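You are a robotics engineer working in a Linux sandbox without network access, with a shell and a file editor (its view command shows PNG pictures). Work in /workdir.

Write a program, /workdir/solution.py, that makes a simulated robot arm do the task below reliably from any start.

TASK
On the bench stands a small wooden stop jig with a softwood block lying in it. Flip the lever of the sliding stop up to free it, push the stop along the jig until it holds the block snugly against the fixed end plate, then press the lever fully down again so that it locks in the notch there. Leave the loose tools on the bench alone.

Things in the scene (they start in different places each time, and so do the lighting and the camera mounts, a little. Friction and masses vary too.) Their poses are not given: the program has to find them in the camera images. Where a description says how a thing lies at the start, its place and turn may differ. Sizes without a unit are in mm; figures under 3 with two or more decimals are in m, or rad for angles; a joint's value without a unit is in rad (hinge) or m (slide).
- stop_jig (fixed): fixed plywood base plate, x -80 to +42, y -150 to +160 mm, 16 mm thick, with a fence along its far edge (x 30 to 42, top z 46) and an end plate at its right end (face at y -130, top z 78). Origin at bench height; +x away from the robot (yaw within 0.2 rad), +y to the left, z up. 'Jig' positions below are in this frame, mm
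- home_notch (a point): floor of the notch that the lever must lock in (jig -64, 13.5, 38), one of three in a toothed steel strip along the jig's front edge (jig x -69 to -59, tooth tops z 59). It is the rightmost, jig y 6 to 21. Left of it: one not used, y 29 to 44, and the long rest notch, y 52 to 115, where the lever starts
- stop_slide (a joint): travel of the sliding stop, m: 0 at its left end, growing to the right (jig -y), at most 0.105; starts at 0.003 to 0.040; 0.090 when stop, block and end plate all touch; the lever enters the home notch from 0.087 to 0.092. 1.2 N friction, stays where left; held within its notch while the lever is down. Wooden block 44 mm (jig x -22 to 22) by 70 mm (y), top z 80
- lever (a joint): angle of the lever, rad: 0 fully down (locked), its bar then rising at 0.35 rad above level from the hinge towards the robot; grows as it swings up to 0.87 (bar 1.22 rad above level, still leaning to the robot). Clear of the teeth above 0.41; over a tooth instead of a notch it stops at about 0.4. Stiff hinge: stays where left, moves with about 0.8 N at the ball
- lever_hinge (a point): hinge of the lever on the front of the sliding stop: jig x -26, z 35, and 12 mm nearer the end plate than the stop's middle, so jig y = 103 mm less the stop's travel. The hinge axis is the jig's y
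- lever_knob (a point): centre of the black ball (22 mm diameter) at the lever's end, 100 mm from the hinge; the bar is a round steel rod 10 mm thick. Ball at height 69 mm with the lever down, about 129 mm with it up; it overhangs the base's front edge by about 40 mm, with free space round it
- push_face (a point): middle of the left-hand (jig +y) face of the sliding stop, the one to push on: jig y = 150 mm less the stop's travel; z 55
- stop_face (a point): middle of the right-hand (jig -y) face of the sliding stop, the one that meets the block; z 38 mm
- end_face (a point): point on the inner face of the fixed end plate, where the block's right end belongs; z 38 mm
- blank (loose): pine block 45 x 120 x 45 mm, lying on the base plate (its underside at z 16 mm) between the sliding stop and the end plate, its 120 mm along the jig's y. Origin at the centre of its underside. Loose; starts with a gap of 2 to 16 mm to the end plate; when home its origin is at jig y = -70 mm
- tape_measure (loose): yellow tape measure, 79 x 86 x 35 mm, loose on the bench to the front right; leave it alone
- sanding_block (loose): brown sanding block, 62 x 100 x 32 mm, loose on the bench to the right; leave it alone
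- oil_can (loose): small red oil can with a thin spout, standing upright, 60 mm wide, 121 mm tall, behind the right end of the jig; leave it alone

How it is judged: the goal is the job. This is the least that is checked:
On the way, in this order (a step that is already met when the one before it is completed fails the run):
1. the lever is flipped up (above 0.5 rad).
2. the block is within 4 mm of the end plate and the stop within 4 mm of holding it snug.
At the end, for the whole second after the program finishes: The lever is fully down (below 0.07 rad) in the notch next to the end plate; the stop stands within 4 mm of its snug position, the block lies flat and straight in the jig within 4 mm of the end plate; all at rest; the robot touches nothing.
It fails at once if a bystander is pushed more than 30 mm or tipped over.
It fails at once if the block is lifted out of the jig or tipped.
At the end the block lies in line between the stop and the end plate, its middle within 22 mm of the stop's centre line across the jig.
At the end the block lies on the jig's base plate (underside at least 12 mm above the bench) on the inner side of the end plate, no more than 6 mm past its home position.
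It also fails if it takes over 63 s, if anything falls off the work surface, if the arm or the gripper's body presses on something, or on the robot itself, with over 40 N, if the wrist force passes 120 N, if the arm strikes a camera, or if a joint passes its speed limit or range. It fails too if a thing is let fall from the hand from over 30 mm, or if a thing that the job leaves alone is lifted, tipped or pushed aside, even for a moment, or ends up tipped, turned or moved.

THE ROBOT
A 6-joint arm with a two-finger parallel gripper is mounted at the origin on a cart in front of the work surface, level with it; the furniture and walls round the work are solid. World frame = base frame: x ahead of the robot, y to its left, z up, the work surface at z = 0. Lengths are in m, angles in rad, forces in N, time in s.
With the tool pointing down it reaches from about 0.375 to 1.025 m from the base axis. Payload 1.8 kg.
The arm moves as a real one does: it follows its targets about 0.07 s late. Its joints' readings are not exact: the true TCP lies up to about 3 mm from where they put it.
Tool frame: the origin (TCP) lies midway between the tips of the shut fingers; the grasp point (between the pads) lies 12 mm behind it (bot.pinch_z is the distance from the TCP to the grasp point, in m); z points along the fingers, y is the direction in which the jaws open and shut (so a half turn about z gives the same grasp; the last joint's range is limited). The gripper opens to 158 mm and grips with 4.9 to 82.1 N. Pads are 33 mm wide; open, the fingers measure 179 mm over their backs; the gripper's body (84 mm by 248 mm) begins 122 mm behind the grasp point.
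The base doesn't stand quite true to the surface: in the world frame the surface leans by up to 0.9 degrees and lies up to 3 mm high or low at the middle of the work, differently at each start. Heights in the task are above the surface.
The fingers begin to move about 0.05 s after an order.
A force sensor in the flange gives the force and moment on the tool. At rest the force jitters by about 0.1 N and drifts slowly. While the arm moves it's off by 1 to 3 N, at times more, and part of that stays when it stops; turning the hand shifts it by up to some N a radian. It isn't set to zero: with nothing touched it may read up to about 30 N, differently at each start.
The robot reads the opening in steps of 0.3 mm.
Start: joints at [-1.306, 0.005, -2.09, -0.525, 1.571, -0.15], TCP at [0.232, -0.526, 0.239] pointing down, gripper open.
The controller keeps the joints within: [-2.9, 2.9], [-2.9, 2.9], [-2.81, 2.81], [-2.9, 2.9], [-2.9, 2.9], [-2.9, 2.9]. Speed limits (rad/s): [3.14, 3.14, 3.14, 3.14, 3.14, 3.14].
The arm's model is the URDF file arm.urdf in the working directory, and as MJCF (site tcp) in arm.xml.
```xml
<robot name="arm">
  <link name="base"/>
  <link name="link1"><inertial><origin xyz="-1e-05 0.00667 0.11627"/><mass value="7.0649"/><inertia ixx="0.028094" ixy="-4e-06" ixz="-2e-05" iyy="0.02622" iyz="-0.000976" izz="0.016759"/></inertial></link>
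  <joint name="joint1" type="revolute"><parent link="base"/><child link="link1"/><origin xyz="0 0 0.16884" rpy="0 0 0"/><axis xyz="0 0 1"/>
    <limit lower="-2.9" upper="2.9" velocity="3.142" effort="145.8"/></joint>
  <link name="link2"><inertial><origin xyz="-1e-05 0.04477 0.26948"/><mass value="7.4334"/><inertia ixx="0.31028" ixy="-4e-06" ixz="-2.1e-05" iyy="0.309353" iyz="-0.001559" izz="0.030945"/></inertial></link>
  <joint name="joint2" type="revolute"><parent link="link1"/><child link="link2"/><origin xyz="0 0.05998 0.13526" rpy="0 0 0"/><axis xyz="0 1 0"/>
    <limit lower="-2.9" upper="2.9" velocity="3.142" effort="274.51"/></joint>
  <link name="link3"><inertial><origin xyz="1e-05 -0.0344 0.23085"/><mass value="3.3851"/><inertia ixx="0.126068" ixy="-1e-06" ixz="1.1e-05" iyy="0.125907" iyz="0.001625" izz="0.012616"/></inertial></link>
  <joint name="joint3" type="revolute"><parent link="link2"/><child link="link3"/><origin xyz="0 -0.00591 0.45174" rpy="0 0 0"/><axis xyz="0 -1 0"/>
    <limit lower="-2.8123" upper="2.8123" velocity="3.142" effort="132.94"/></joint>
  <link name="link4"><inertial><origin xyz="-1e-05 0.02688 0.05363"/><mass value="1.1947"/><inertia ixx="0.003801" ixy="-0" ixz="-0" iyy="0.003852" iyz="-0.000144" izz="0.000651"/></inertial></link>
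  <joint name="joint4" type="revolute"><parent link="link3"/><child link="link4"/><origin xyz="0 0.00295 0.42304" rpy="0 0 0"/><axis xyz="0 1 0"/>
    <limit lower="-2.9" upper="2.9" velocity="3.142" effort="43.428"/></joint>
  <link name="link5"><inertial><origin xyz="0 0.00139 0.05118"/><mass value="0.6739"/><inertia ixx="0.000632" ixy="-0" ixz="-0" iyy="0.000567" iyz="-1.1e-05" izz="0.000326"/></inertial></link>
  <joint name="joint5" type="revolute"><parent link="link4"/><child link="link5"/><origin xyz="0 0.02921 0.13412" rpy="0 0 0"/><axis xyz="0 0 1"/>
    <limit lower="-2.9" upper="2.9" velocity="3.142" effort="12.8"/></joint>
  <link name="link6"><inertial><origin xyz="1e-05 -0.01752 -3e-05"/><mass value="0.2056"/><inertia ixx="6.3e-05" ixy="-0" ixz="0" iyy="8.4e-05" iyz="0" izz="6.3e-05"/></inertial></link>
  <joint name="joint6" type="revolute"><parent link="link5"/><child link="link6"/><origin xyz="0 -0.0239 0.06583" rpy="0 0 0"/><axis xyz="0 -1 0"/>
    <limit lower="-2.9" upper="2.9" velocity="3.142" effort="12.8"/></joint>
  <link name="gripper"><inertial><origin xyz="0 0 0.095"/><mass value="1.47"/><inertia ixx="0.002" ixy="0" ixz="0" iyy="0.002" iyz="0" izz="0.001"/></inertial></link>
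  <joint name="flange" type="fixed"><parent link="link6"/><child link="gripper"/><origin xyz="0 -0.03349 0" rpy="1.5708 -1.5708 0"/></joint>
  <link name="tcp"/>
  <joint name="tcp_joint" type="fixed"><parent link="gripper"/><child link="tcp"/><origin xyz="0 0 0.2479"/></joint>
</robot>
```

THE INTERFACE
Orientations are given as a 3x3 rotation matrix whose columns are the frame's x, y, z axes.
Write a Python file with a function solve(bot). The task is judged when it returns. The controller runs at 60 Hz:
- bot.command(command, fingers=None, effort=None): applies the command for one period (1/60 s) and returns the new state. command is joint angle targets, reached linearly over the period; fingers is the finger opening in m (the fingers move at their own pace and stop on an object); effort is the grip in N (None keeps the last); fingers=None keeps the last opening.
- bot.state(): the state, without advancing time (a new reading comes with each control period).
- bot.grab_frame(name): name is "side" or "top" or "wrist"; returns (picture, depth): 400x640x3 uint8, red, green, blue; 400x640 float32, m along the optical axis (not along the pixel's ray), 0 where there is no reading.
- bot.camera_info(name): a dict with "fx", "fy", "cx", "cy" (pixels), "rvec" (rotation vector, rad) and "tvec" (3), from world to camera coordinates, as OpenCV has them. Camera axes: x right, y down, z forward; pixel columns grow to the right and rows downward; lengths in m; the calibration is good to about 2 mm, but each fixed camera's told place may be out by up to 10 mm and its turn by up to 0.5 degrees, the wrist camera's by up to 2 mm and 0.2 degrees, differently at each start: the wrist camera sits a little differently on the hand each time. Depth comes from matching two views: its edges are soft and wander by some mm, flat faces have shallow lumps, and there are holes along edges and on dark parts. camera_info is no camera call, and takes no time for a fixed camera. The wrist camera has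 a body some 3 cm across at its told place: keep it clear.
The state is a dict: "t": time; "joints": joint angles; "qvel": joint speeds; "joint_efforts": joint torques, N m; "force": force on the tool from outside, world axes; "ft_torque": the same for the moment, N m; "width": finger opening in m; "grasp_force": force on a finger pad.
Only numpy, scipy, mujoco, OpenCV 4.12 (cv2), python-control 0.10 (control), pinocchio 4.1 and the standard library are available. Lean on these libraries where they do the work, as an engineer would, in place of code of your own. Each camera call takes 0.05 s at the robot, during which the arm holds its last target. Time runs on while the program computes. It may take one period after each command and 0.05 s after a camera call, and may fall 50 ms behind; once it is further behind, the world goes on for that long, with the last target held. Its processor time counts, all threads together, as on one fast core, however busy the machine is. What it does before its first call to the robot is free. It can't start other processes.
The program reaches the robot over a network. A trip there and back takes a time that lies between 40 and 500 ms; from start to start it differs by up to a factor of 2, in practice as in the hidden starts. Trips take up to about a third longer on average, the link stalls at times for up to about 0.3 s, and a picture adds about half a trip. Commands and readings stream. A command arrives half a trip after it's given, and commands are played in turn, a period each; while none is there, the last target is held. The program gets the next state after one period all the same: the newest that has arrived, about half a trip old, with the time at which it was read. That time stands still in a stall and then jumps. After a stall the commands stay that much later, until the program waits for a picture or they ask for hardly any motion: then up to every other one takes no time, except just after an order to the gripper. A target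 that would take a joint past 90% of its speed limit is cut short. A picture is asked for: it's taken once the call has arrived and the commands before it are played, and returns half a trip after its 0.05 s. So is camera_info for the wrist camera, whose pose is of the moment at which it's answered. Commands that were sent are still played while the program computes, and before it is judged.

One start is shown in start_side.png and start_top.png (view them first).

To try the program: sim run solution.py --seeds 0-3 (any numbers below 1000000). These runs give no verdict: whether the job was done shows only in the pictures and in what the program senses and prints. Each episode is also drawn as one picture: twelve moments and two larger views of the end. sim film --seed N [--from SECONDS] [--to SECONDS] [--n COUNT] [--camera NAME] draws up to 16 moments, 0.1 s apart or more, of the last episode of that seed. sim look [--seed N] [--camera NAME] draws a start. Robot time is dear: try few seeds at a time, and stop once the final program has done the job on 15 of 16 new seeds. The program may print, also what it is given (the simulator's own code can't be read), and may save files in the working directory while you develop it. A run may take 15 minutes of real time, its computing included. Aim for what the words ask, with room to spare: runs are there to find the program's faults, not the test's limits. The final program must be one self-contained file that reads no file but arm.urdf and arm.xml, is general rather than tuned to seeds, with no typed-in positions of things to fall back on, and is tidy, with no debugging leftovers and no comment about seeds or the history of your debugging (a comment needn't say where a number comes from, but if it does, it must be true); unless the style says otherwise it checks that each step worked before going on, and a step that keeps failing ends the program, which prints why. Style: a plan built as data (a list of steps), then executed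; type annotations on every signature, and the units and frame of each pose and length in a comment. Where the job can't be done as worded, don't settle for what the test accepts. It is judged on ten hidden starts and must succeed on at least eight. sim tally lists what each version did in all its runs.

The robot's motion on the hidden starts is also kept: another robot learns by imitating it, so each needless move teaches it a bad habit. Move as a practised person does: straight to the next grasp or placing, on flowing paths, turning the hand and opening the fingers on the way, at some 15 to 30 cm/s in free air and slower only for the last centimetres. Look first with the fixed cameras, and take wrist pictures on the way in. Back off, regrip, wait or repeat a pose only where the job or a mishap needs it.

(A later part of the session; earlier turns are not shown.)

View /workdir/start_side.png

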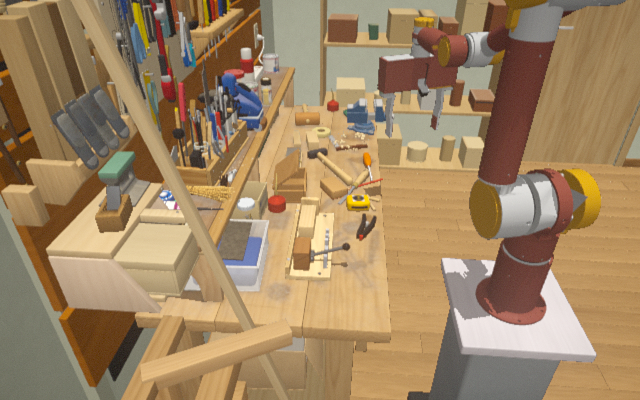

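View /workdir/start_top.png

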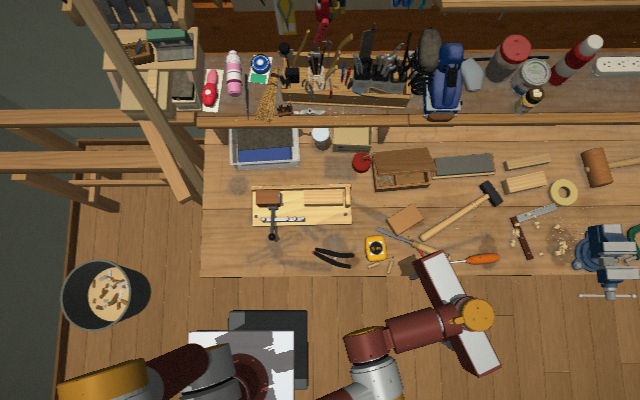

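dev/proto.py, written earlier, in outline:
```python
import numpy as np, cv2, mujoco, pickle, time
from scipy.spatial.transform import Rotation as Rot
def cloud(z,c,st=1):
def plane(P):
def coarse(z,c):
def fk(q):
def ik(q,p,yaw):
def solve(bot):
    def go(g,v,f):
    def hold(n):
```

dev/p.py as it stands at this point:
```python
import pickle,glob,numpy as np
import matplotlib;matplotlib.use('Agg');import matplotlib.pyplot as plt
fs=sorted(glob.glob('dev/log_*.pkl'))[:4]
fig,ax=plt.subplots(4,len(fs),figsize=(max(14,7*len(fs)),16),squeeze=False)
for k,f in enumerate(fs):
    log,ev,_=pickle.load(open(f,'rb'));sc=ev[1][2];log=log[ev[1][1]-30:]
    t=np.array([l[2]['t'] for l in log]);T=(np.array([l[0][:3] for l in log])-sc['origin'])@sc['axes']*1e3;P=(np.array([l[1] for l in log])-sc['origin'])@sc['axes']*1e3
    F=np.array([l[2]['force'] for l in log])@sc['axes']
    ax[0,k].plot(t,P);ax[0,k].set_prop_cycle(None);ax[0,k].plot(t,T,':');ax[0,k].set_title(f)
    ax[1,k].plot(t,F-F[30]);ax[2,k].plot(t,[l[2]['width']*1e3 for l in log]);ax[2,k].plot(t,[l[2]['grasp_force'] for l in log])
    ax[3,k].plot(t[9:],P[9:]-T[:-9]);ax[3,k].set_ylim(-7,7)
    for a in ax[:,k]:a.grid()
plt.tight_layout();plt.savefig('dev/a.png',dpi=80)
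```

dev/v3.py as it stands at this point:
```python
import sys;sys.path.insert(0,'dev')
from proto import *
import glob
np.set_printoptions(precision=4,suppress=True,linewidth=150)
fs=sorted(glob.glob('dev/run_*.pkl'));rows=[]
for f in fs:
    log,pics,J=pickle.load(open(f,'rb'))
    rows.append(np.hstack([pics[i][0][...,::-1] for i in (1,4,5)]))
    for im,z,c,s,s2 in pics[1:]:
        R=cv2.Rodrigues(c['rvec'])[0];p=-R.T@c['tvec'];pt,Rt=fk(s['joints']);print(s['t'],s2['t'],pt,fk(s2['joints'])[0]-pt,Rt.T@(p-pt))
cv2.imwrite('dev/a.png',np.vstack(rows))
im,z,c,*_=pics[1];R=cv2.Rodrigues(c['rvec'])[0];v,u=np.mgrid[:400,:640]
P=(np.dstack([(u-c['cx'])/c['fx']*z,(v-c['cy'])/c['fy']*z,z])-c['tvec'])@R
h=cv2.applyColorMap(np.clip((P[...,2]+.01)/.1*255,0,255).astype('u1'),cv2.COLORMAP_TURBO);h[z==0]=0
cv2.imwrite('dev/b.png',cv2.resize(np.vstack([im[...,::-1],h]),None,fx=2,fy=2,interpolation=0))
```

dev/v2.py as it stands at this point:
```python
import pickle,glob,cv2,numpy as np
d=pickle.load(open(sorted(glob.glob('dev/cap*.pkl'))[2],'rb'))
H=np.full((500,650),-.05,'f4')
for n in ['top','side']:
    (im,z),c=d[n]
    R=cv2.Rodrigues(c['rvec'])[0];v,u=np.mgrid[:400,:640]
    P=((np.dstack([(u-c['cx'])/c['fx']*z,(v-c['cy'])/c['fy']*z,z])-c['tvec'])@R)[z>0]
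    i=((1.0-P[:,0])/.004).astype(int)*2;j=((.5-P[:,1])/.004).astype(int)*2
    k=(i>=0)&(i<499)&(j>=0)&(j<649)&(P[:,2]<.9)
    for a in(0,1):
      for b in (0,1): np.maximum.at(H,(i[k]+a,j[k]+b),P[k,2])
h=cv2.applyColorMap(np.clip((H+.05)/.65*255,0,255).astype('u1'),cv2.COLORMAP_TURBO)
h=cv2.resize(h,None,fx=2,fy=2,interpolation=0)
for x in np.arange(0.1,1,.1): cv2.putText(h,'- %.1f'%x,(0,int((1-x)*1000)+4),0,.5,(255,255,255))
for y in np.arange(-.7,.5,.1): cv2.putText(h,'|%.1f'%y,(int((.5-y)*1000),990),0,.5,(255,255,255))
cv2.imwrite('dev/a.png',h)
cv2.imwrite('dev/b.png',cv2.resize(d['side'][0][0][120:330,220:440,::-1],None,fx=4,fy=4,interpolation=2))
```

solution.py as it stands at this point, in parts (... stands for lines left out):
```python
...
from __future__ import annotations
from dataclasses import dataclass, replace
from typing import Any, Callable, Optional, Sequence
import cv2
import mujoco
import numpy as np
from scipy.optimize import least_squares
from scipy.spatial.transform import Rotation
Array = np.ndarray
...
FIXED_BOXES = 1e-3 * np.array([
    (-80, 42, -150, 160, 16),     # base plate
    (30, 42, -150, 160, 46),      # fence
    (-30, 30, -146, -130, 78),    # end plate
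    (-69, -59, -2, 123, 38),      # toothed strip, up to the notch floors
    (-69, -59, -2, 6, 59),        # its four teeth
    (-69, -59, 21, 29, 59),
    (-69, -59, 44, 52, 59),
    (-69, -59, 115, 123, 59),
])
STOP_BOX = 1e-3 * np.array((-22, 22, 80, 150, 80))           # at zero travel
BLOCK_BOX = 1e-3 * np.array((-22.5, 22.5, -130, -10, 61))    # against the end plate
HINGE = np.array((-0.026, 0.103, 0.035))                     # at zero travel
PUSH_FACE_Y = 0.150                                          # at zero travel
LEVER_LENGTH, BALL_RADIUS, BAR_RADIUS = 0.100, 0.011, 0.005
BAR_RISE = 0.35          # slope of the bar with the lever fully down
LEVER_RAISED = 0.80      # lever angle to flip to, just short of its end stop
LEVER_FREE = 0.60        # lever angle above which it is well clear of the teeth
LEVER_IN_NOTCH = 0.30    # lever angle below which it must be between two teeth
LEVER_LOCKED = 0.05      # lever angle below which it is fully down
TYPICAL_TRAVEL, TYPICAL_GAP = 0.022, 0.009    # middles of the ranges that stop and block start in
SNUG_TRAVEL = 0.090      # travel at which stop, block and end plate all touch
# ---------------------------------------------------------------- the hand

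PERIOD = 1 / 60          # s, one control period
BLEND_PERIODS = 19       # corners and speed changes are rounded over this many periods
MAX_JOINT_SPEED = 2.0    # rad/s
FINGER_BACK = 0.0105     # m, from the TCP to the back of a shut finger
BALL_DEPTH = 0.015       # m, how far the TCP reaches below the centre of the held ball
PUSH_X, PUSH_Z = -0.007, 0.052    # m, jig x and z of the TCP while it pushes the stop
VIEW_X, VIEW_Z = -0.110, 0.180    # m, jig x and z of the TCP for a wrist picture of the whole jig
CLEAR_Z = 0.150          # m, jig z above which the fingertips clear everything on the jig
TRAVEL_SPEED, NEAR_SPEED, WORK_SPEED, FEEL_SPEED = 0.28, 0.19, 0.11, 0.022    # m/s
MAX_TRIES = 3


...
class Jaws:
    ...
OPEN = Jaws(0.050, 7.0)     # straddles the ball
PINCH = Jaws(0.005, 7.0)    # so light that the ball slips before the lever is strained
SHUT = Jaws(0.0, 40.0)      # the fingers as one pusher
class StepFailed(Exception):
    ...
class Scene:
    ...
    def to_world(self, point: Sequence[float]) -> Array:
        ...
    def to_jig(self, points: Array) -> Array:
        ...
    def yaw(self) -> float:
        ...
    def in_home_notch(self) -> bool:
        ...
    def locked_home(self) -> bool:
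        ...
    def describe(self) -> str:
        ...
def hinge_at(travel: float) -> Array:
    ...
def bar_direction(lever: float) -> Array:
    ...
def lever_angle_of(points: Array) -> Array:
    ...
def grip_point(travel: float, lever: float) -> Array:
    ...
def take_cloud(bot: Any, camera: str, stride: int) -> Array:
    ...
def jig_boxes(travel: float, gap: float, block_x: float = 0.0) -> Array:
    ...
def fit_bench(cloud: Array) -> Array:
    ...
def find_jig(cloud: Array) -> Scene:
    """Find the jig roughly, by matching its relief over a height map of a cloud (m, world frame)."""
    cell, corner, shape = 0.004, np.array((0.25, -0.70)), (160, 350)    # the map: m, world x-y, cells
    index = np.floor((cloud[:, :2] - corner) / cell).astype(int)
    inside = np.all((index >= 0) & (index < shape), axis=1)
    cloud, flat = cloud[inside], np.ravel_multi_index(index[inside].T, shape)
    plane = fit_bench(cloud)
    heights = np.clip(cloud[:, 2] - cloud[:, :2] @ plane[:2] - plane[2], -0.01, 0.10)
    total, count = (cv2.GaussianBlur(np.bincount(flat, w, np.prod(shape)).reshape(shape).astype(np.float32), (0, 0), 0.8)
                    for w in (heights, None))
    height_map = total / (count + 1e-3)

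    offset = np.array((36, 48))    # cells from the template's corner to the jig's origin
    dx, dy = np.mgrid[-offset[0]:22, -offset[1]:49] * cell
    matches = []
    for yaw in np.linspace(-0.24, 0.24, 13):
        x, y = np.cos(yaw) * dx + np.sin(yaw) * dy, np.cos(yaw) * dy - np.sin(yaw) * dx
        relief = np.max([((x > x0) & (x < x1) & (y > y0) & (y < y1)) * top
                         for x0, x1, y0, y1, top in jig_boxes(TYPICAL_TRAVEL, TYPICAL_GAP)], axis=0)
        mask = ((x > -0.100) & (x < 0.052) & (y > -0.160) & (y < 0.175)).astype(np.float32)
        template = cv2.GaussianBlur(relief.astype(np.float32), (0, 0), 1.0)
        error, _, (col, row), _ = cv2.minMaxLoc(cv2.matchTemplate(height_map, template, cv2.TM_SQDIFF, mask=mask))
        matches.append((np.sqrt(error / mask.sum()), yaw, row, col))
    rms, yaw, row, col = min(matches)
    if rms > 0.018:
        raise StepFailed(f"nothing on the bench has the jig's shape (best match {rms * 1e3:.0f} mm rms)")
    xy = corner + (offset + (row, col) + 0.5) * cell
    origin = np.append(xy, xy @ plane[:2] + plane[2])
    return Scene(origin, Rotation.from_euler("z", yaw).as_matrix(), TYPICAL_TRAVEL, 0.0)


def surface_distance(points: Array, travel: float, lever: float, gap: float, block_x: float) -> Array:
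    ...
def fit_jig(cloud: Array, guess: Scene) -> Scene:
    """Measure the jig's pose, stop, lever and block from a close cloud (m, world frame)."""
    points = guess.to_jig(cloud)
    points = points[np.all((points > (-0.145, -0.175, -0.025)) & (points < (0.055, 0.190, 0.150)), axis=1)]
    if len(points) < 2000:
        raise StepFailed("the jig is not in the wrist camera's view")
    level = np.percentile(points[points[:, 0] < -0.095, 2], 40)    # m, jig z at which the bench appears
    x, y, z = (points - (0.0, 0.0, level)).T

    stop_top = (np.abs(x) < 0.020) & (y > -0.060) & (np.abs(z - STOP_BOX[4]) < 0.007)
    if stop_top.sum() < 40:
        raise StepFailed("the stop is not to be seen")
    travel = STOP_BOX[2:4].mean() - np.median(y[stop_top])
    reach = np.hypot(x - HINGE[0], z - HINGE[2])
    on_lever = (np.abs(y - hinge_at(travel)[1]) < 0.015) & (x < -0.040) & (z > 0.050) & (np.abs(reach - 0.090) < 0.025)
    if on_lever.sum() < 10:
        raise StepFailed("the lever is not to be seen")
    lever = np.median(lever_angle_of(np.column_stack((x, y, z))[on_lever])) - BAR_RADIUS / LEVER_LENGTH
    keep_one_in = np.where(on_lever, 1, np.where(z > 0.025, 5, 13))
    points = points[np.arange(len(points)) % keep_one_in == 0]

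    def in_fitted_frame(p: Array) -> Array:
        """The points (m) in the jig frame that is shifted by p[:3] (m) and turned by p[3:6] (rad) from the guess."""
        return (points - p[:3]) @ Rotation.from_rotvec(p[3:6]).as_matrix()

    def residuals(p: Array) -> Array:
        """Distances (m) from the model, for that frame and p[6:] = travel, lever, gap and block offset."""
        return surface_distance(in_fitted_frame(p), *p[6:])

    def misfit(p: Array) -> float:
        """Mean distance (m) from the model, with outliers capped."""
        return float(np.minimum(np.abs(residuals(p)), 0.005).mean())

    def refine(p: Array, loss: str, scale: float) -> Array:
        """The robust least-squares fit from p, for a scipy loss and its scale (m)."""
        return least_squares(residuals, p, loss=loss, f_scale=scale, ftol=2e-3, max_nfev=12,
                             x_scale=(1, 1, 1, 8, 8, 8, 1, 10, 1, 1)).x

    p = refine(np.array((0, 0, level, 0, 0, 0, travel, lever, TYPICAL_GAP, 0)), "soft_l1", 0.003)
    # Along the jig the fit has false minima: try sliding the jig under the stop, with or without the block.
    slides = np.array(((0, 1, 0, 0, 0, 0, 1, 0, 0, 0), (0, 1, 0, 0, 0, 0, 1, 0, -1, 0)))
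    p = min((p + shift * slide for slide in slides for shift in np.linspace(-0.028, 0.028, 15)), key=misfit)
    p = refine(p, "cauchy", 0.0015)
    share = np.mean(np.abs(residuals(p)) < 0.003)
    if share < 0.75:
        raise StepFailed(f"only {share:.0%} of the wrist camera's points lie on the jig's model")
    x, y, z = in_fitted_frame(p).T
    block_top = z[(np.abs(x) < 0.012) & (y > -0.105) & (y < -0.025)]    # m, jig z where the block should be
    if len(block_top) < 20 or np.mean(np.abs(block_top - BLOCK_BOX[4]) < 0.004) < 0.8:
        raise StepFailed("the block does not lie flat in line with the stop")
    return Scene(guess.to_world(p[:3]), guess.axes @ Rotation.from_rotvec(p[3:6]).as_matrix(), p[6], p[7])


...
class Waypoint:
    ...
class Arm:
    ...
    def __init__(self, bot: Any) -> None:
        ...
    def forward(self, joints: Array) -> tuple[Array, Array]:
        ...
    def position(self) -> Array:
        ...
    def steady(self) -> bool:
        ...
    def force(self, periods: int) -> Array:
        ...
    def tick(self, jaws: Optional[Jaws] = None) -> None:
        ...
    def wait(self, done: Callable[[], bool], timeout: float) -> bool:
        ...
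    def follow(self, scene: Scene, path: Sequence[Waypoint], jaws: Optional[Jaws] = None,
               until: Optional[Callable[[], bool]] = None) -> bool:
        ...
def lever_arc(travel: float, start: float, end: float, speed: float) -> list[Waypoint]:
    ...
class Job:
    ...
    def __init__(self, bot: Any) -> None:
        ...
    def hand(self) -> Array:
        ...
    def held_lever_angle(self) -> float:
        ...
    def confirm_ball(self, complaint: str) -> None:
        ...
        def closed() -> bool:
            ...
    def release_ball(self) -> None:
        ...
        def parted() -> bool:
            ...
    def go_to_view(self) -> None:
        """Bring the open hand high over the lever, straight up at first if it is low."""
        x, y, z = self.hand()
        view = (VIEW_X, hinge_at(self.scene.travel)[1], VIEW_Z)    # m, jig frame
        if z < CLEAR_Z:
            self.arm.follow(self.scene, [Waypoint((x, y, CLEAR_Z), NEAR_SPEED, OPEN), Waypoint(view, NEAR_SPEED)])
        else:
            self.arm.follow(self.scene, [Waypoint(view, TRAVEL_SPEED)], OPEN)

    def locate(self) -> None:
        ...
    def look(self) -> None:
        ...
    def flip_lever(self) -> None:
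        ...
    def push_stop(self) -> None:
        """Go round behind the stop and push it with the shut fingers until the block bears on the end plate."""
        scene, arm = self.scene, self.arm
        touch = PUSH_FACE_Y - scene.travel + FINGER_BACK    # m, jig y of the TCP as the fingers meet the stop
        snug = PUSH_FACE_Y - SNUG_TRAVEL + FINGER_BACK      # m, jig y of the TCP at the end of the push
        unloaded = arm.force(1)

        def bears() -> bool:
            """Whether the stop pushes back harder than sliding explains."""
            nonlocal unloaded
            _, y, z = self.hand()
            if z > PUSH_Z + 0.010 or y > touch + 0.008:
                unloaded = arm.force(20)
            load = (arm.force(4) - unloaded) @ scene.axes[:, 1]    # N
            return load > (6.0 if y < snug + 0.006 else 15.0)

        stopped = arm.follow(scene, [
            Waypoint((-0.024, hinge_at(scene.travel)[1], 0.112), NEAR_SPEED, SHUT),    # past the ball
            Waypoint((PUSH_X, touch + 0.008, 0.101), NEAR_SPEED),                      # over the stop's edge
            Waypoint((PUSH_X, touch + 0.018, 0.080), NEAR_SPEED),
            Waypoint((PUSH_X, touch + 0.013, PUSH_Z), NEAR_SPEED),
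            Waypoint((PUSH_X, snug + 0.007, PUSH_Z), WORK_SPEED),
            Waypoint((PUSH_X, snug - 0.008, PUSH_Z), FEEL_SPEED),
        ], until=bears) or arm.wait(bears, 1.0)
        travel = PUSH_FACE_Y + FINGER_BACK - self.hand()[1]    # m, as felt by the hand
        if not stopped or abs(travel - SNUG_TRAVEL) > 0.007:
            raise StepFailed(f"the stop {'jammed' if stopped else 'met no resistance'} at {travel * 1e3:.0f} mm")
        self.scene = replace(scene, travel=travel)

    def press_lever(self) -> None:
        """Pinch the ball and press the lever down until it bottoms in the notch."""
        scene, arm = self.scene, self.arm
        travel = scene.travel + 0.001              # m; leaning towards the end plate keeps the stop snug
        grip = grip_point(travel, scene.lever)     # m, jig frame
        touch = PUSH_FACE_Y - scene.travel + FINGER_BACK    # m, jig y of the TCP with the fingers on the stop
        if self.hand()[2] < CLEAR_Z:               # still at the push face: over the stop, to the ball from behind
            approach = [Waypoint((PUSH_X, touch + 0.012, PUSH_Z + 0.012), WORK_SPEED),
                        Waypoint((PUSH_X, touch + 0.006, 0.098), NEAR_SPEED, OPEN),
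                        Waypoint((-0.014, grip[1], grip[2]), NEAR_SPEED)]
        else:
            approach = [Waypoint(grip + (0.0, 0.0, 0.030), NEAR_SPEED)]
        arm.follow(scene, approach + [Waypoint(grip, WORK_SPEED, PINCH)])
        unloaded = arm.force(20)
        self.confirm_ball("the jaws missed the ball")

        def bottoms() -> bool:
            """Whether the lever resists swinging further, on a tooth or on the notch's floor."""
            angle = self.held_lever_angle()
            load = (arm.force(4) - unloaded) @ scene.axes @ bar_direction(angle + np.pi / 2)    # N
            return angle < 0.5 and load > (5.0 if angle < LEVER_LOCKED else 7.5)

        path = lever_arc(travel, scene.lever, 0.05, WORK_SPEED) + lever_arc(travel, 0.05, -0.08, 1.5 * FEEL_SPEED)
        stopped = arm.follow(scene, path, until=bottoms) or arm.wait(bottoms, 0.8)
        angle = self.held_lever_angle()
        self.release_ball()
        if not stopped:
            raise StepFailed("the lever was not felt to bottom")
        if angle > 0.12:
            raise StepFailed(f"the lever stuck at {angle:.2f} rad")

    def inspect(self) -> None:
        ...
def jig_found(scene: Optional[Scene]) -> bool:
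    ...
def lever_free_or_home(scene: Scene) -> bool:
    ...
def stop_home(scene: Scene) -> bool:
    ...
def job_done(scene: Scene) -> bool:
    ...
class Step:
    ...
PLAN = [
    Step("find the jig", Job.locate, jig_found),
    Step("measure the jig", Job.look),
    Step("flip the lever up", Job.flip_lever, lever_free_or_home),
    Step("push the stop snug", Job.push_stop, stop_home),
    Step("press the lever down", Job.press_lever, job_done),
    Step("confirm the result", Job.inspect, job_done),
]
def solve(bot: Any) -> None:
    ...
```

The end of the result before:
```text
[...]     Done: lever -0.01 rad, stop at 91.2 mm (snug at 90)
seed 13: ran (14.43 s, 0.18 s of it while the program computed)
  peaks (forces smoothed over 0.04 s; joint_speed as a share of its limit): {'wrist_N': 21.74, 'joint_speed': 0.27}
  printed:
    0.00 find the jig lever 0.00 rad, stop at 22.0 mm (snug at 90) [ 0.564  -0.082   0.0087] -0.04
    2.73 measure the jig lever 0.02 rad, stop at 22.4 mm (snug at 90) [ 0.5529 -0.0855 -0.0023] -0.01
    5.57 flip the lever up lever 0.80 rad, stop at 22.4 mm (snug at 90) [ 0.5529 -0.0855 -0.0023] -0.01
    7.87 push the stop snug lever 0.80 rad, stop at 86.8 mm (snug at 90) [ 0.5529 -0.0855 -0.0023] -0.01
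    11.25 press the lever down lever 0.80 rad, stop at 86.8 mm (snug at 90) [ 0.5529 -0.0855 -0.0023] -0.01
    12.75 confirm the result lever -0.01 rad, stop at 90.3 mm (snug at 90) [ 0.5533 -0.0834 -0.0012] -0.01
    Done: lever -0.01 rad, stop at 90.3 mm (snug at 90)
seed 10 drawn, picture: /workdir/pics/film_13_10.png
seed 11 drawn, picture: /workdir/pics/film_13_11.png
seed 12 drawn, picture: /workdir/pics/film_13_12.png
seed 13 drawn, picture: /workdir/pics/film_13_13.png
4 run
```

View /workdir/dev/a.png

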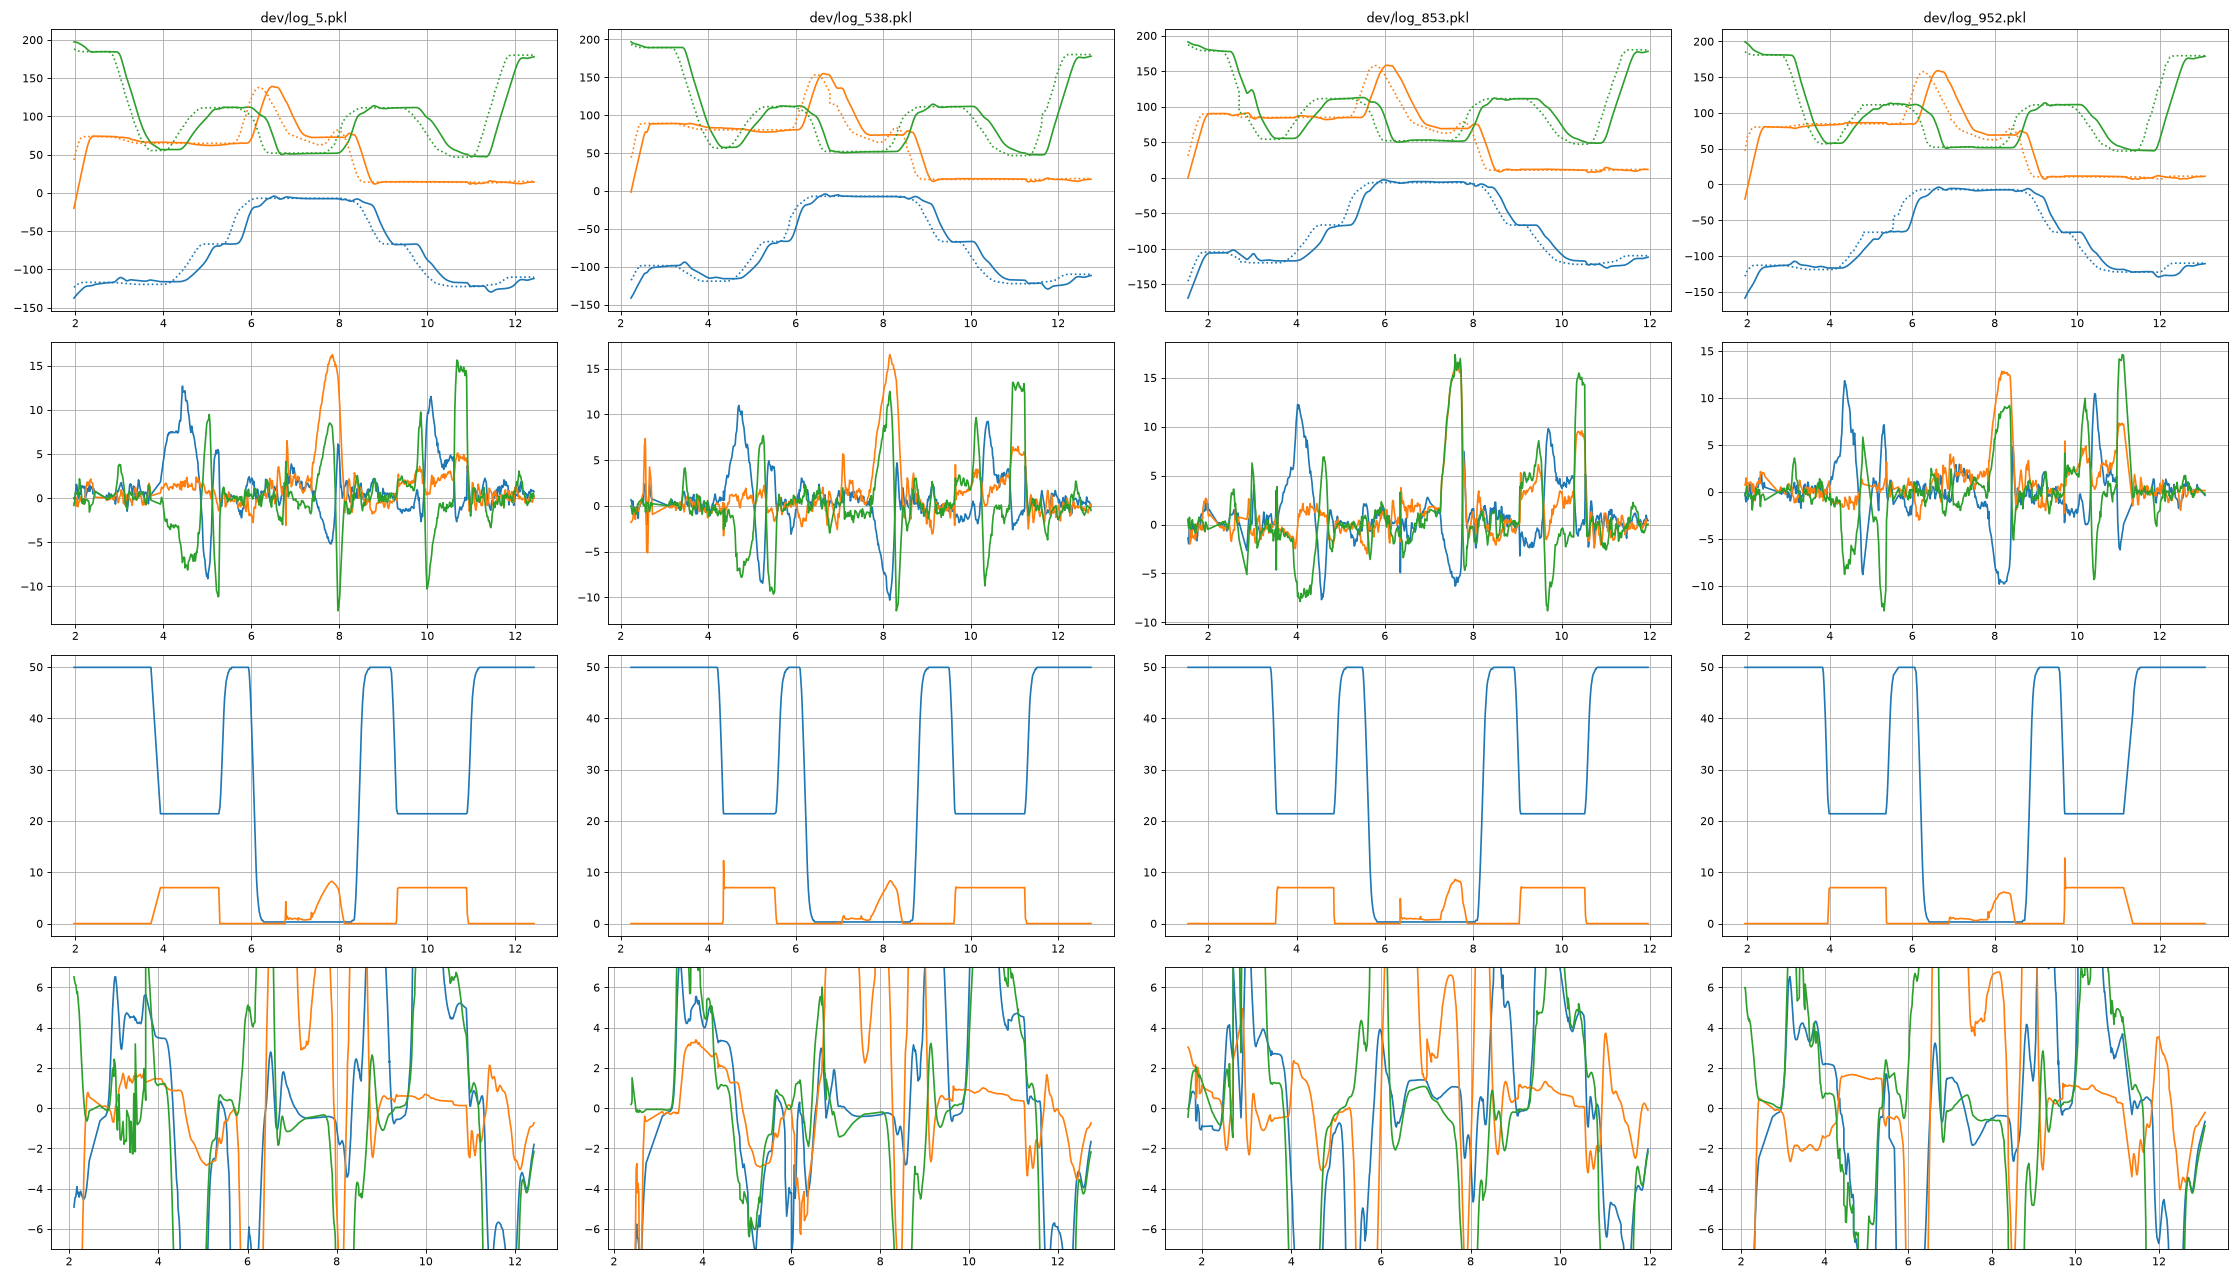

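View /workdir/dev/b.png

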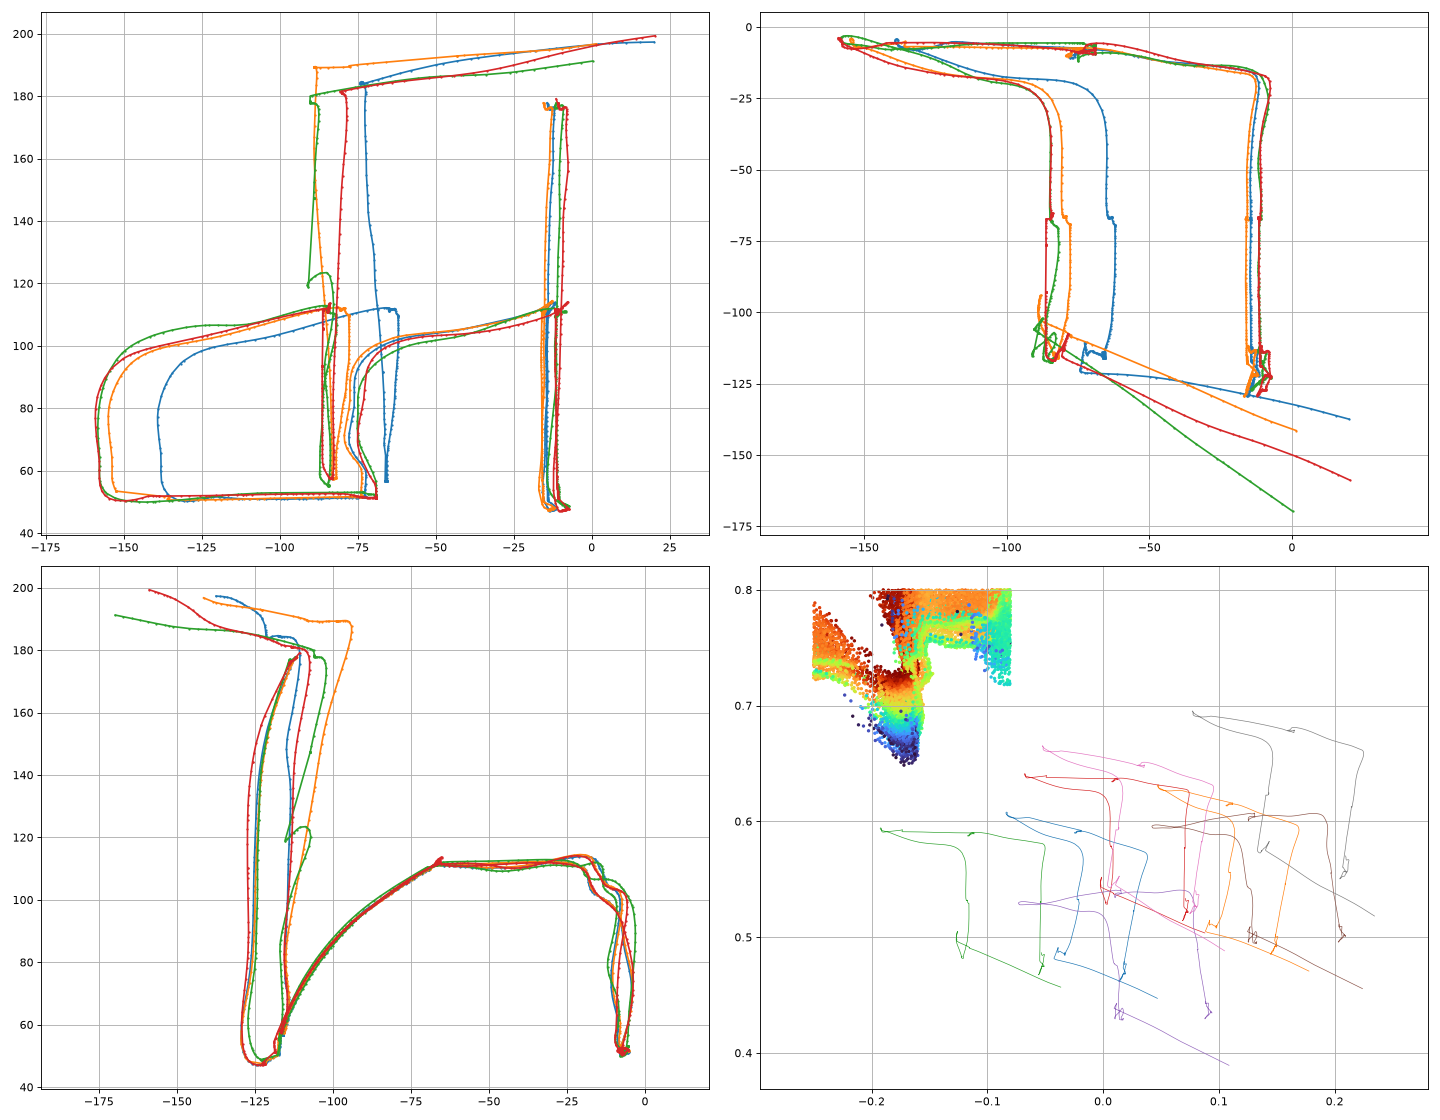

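```bash
cd /workdir; cat > dev/pole.py <<'E'
import sys;sys.path.insert(0,'dev')
from proto import *
import glob, matplotlib;matplotlib.use('Agg');import matplotlib.pyplot as plt
fig,ax=plt.subplots(2,2,figsize=(18,14))
for f in sorted(glob.glob('dev/run_*.pkl')):
    log,pics,J=pickle.load(open(f,'rb'))
    Q=np.vstack([cloud(p[1],p[2]) for p in pics[4:]]);Q=Q[(Q[:,1]>.13)&(Q[:,1]<.25)&(Q[:,0]>.5)&(Q[:,2]>0)]
    ax[0,0].scatter(Q[:,0],Q[:,2],s=1);ax[0,1].scatter(-Q[:,1],Q[:,0],c=Q[:,2],s=1,cmap='turbo',vmin=0,vmax=.3)
for f in sorted(glob.glob('dev/cap*.pkl')):
    d=pickle.load(open(f,'rb'))
    for n in ('top','side'):
        P=cloud(d[n][0][1],d[n][1]);P=P[(P[:,0]>.5)&(P[:,0]<.85)&(P[:,2]>0)&(P[:,2]<.5)]
        Q=P[(P[:,1]>.14)&(P[:,1]<.22)];ax[1,0].scatter(Q[:,0],Q[:,2],s=1,c='b' if n=='top' else 'r')
        Q=P[(P[:,1]>-.2)&(P[:,1]<.12)];ax[1,1].scatter(Q[:,0],Q[:,2],s=1,c='b' if n=='top' else 'r')
for a in ax.flat:a.grid();a.axis('equal')
plt.tight_layout();plt.savefig('dev/b.png',dpi=80)
E
python dev/pole.py
```

View /workdir/dev/b.png

View /workdir/pics/film_13_13.png

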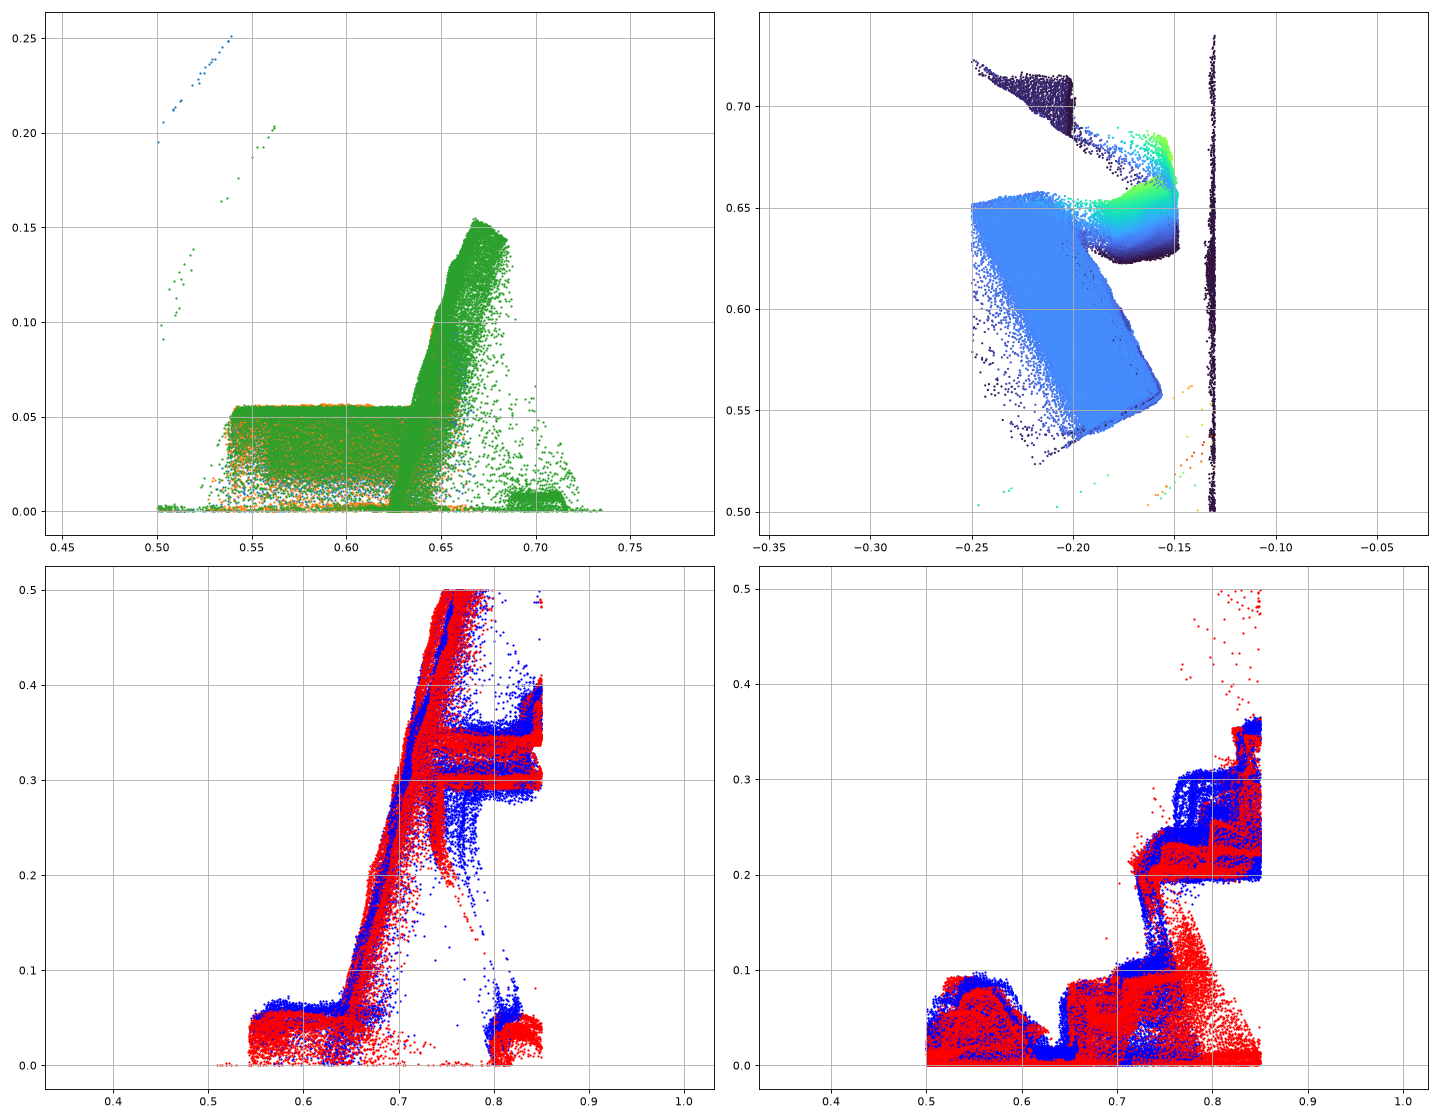

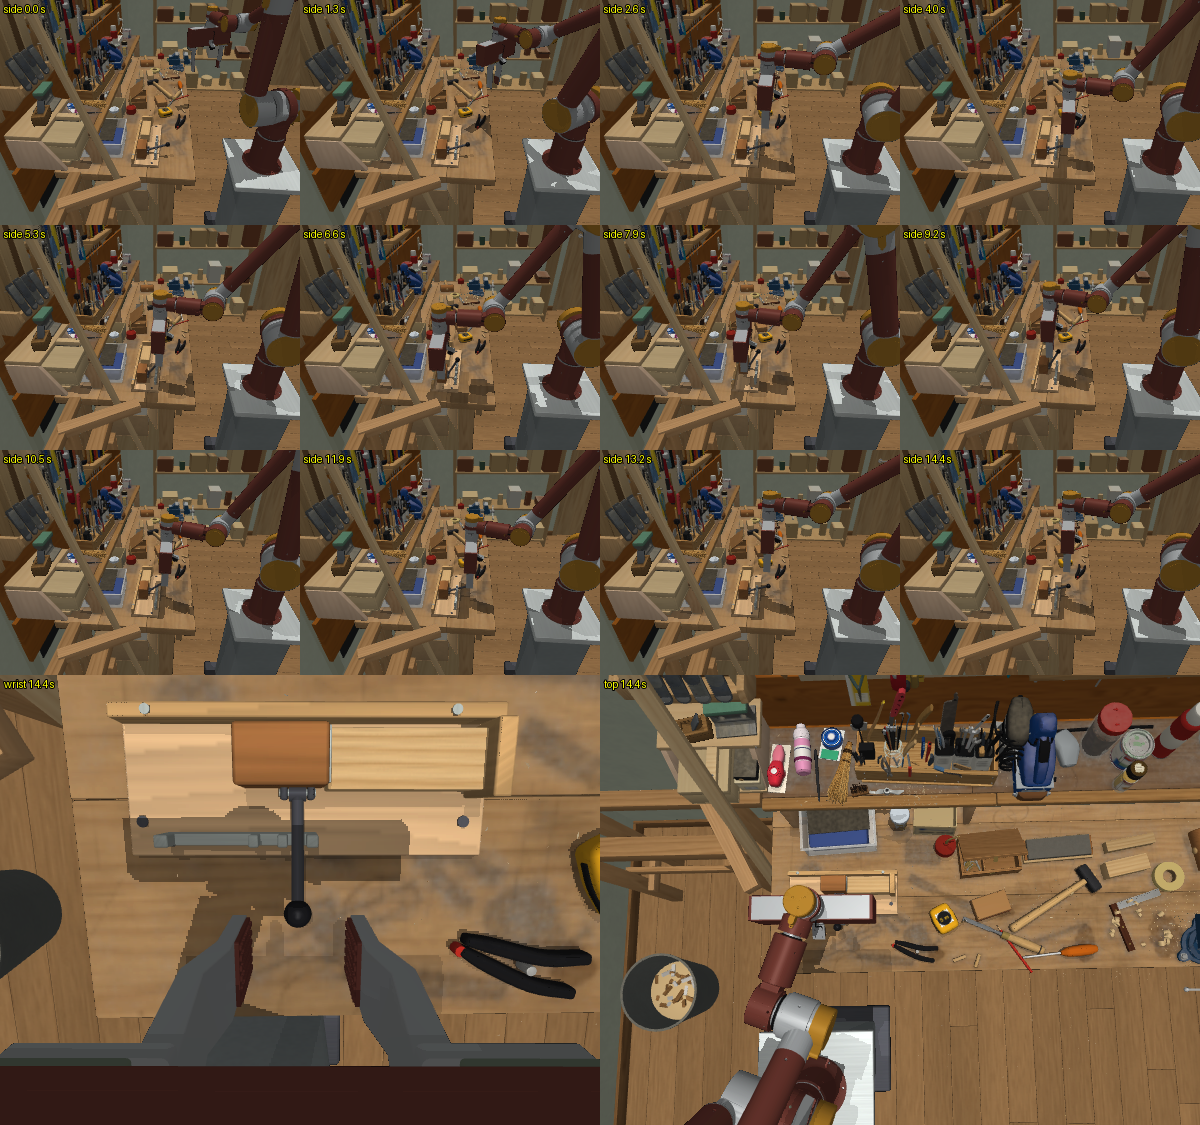

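```bash
cd /workdir; python - <<'E'
s=open('solution.py').read()
s=s.replace("PUSH_X, PUSH_Z = -0.007, 0.052    # m, jig x and z of the TCP while it pushes the stop","PUSH_X, PUSH_Z = -0.013, 0.052    # m, jig x and z of the pushing TCP; near the front, for room behind the hand")
s=s.replace("Waypoint((-0.014, grip[1], grip[2]), NEAR_SPEED)","Waypoint((PUSH_X - 0.002, grip[1], grip[2]), NEAR_SPEED)")
s=s.replace("""        stopped = arm.follow(scene, [
""","""        stopped = arm.follow(scene, [    # m, jig frame
""")
s=s.replace("        unloaded = arm.force(1)\n","        unloaded = arm.force(1)                             # N, world axes\n")
s=s.replace("        unloaded = arm.force(20)\n        self.confirm","        unloaded = arm.force(20)    # N, world axes\n        self.confirm")
s=s.replace("        x, y, z = self.hand()\n        view","        x, y, z = self.hand()    # m, jig frame\n        view")
s=s.replace("    points = guess.to_jig(cloud)\n","    points = guess.to_jig(cloud)    # m, in the guessed jig frame, as are all lengths below\n")
s=s.replace("    xy = corner + (offset + (row, col) + 0.5) * cell\n","    xy = corner + (offset + (row, col) + 0.5) * cell    # m, world frame\n")
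s=s.replace("    dx, dy = np.mgrid[-offset[0]:22, -offset[1]:49] * cell\n","    dx, dy = np.mgrid[-offset[0]:22, -offset[1]:49] * cell    # m, world axes, from the jig's origin\n")
s=s.replace("np.cos(yaw) * dy - np.sin(yaw) * dx\n","np.cos(yaw) * dy - np.sin(yaw) * dx    # m, jig frame\n")
open('solution.py','w').write(s)
E
cat > dev/fault.py <<'E'

_f,_p=Job.flip_lever,Job.push_stop;cnt={'f':0,'p':0}
def ff(job):
    cnt['f']+=1
    if cnt['f']==1: job.scene=replace(job.scene,origin=job.scene.origin+(0,0,.035))
    try:_f(job)
    finally:
        if cnt['f']==1: job.scene=replace(job.scene,origin=job.scene.origin-(0,0,.035))
    if cnt['f']==2: raise StepFailed('injected')
def pp(job):
    cnt['p']+=1;_p(job)
    if cnt['p']==1: job.scene=replace(job.scene,travel=job.scene.travel-.011)
PLAN[2]=replace(PLAN[2],action=ff);PLAN[3]=replace(PLAN[3],action=pp)
E
rm dev/log_*; cat solution.py dev/fault.py dev/tail.py > trial.py; sim run trial.py --seeds 14; python dev/p.py
```

View /workdir/dev/a.png

```text
seed 14: ran (24.46 s, 0.25 s of it while the program computed)
  peaks (forces smoothed over 0.04 s; joint_speed as a share of its limit): {'wrist_N': 26.66, 'joint_speed': 0.23}
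  printed:
    0.00 find the jig lever 0.00 rad, stop at 22.0 mm (snug at 90) [ 0.588  -0.194  -0.0077] 0.16
    2.37 measure the jig lever 0.01 rad, stop at 19.5 mm (snug at 90) [ 0.5829 -0.2061 -0.0033] 0.146
    3.98 flip the lever up lever 0.01 rad, stop at 19.5 mm (snug at 90) [ 0.5829 -0.2061 -0.0033] 0.146
    Could not flip the lever up: the jaws missed the ball (opening 10 mm)
    5.08 measure the jig lever 0.01 rad, stop at 18.8 mm (snug at 90) [ 0.5832 -0.2049 -0.0026] 0.146
    7.82 flip the lever up lever 0.80 rad, stop at 18.8 mm (snug at 90) [ 0.5832 -0.2049 -0.0026] 0.146
    Could not flip the lever up: injected
    8.87 measure the jig lever 0.76 rad, stop at 20.9 mm (snug at 90) [ 0.5814 -0.206  -0.0039] 0.145
    11.93 push the stop snug lever 0.76 rad, stop at 77.4 mm (snug at 90) [ 0.5814 -0.206  -0.0039] 0.145
    14.07 press the lever down lever 0.76 rad, stop at 77.4 mm (snug at 90) [ 0.5814 -0.206  -0.0039] 0.145
    Could not press the lever down: the jaws missed the ball (opening 40 mm)
    15.13 measure the jig lever 0.75 rad, stop at 80.6 mm (snug at 90) [ 0.5817 -0.2051 -0.0031] 0.142
    17.68 push the stop snug lever 0.75 rad, stop at 89.4 mm (snug at 90) [ 0.5817 -0.2051 -0.0031] 0.142
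    21.25 press the lever down lever 0.75 rad, stop at 89.4 mm (snug at 90) [ 0.5817 -0.2051 -0.0031] 0.142
    22.75 confirm the result lever -0.01 rad, stop at 90.2 mm (snug at 90) [ 0.5839 -0.2048 -0.0012] 0.141
    Done: lever -0.01 rad, stop at 90.2 mm (snug at 90)
seed 14 drawn, picture: /workdir/pics/film_14_14.png
1 run
```

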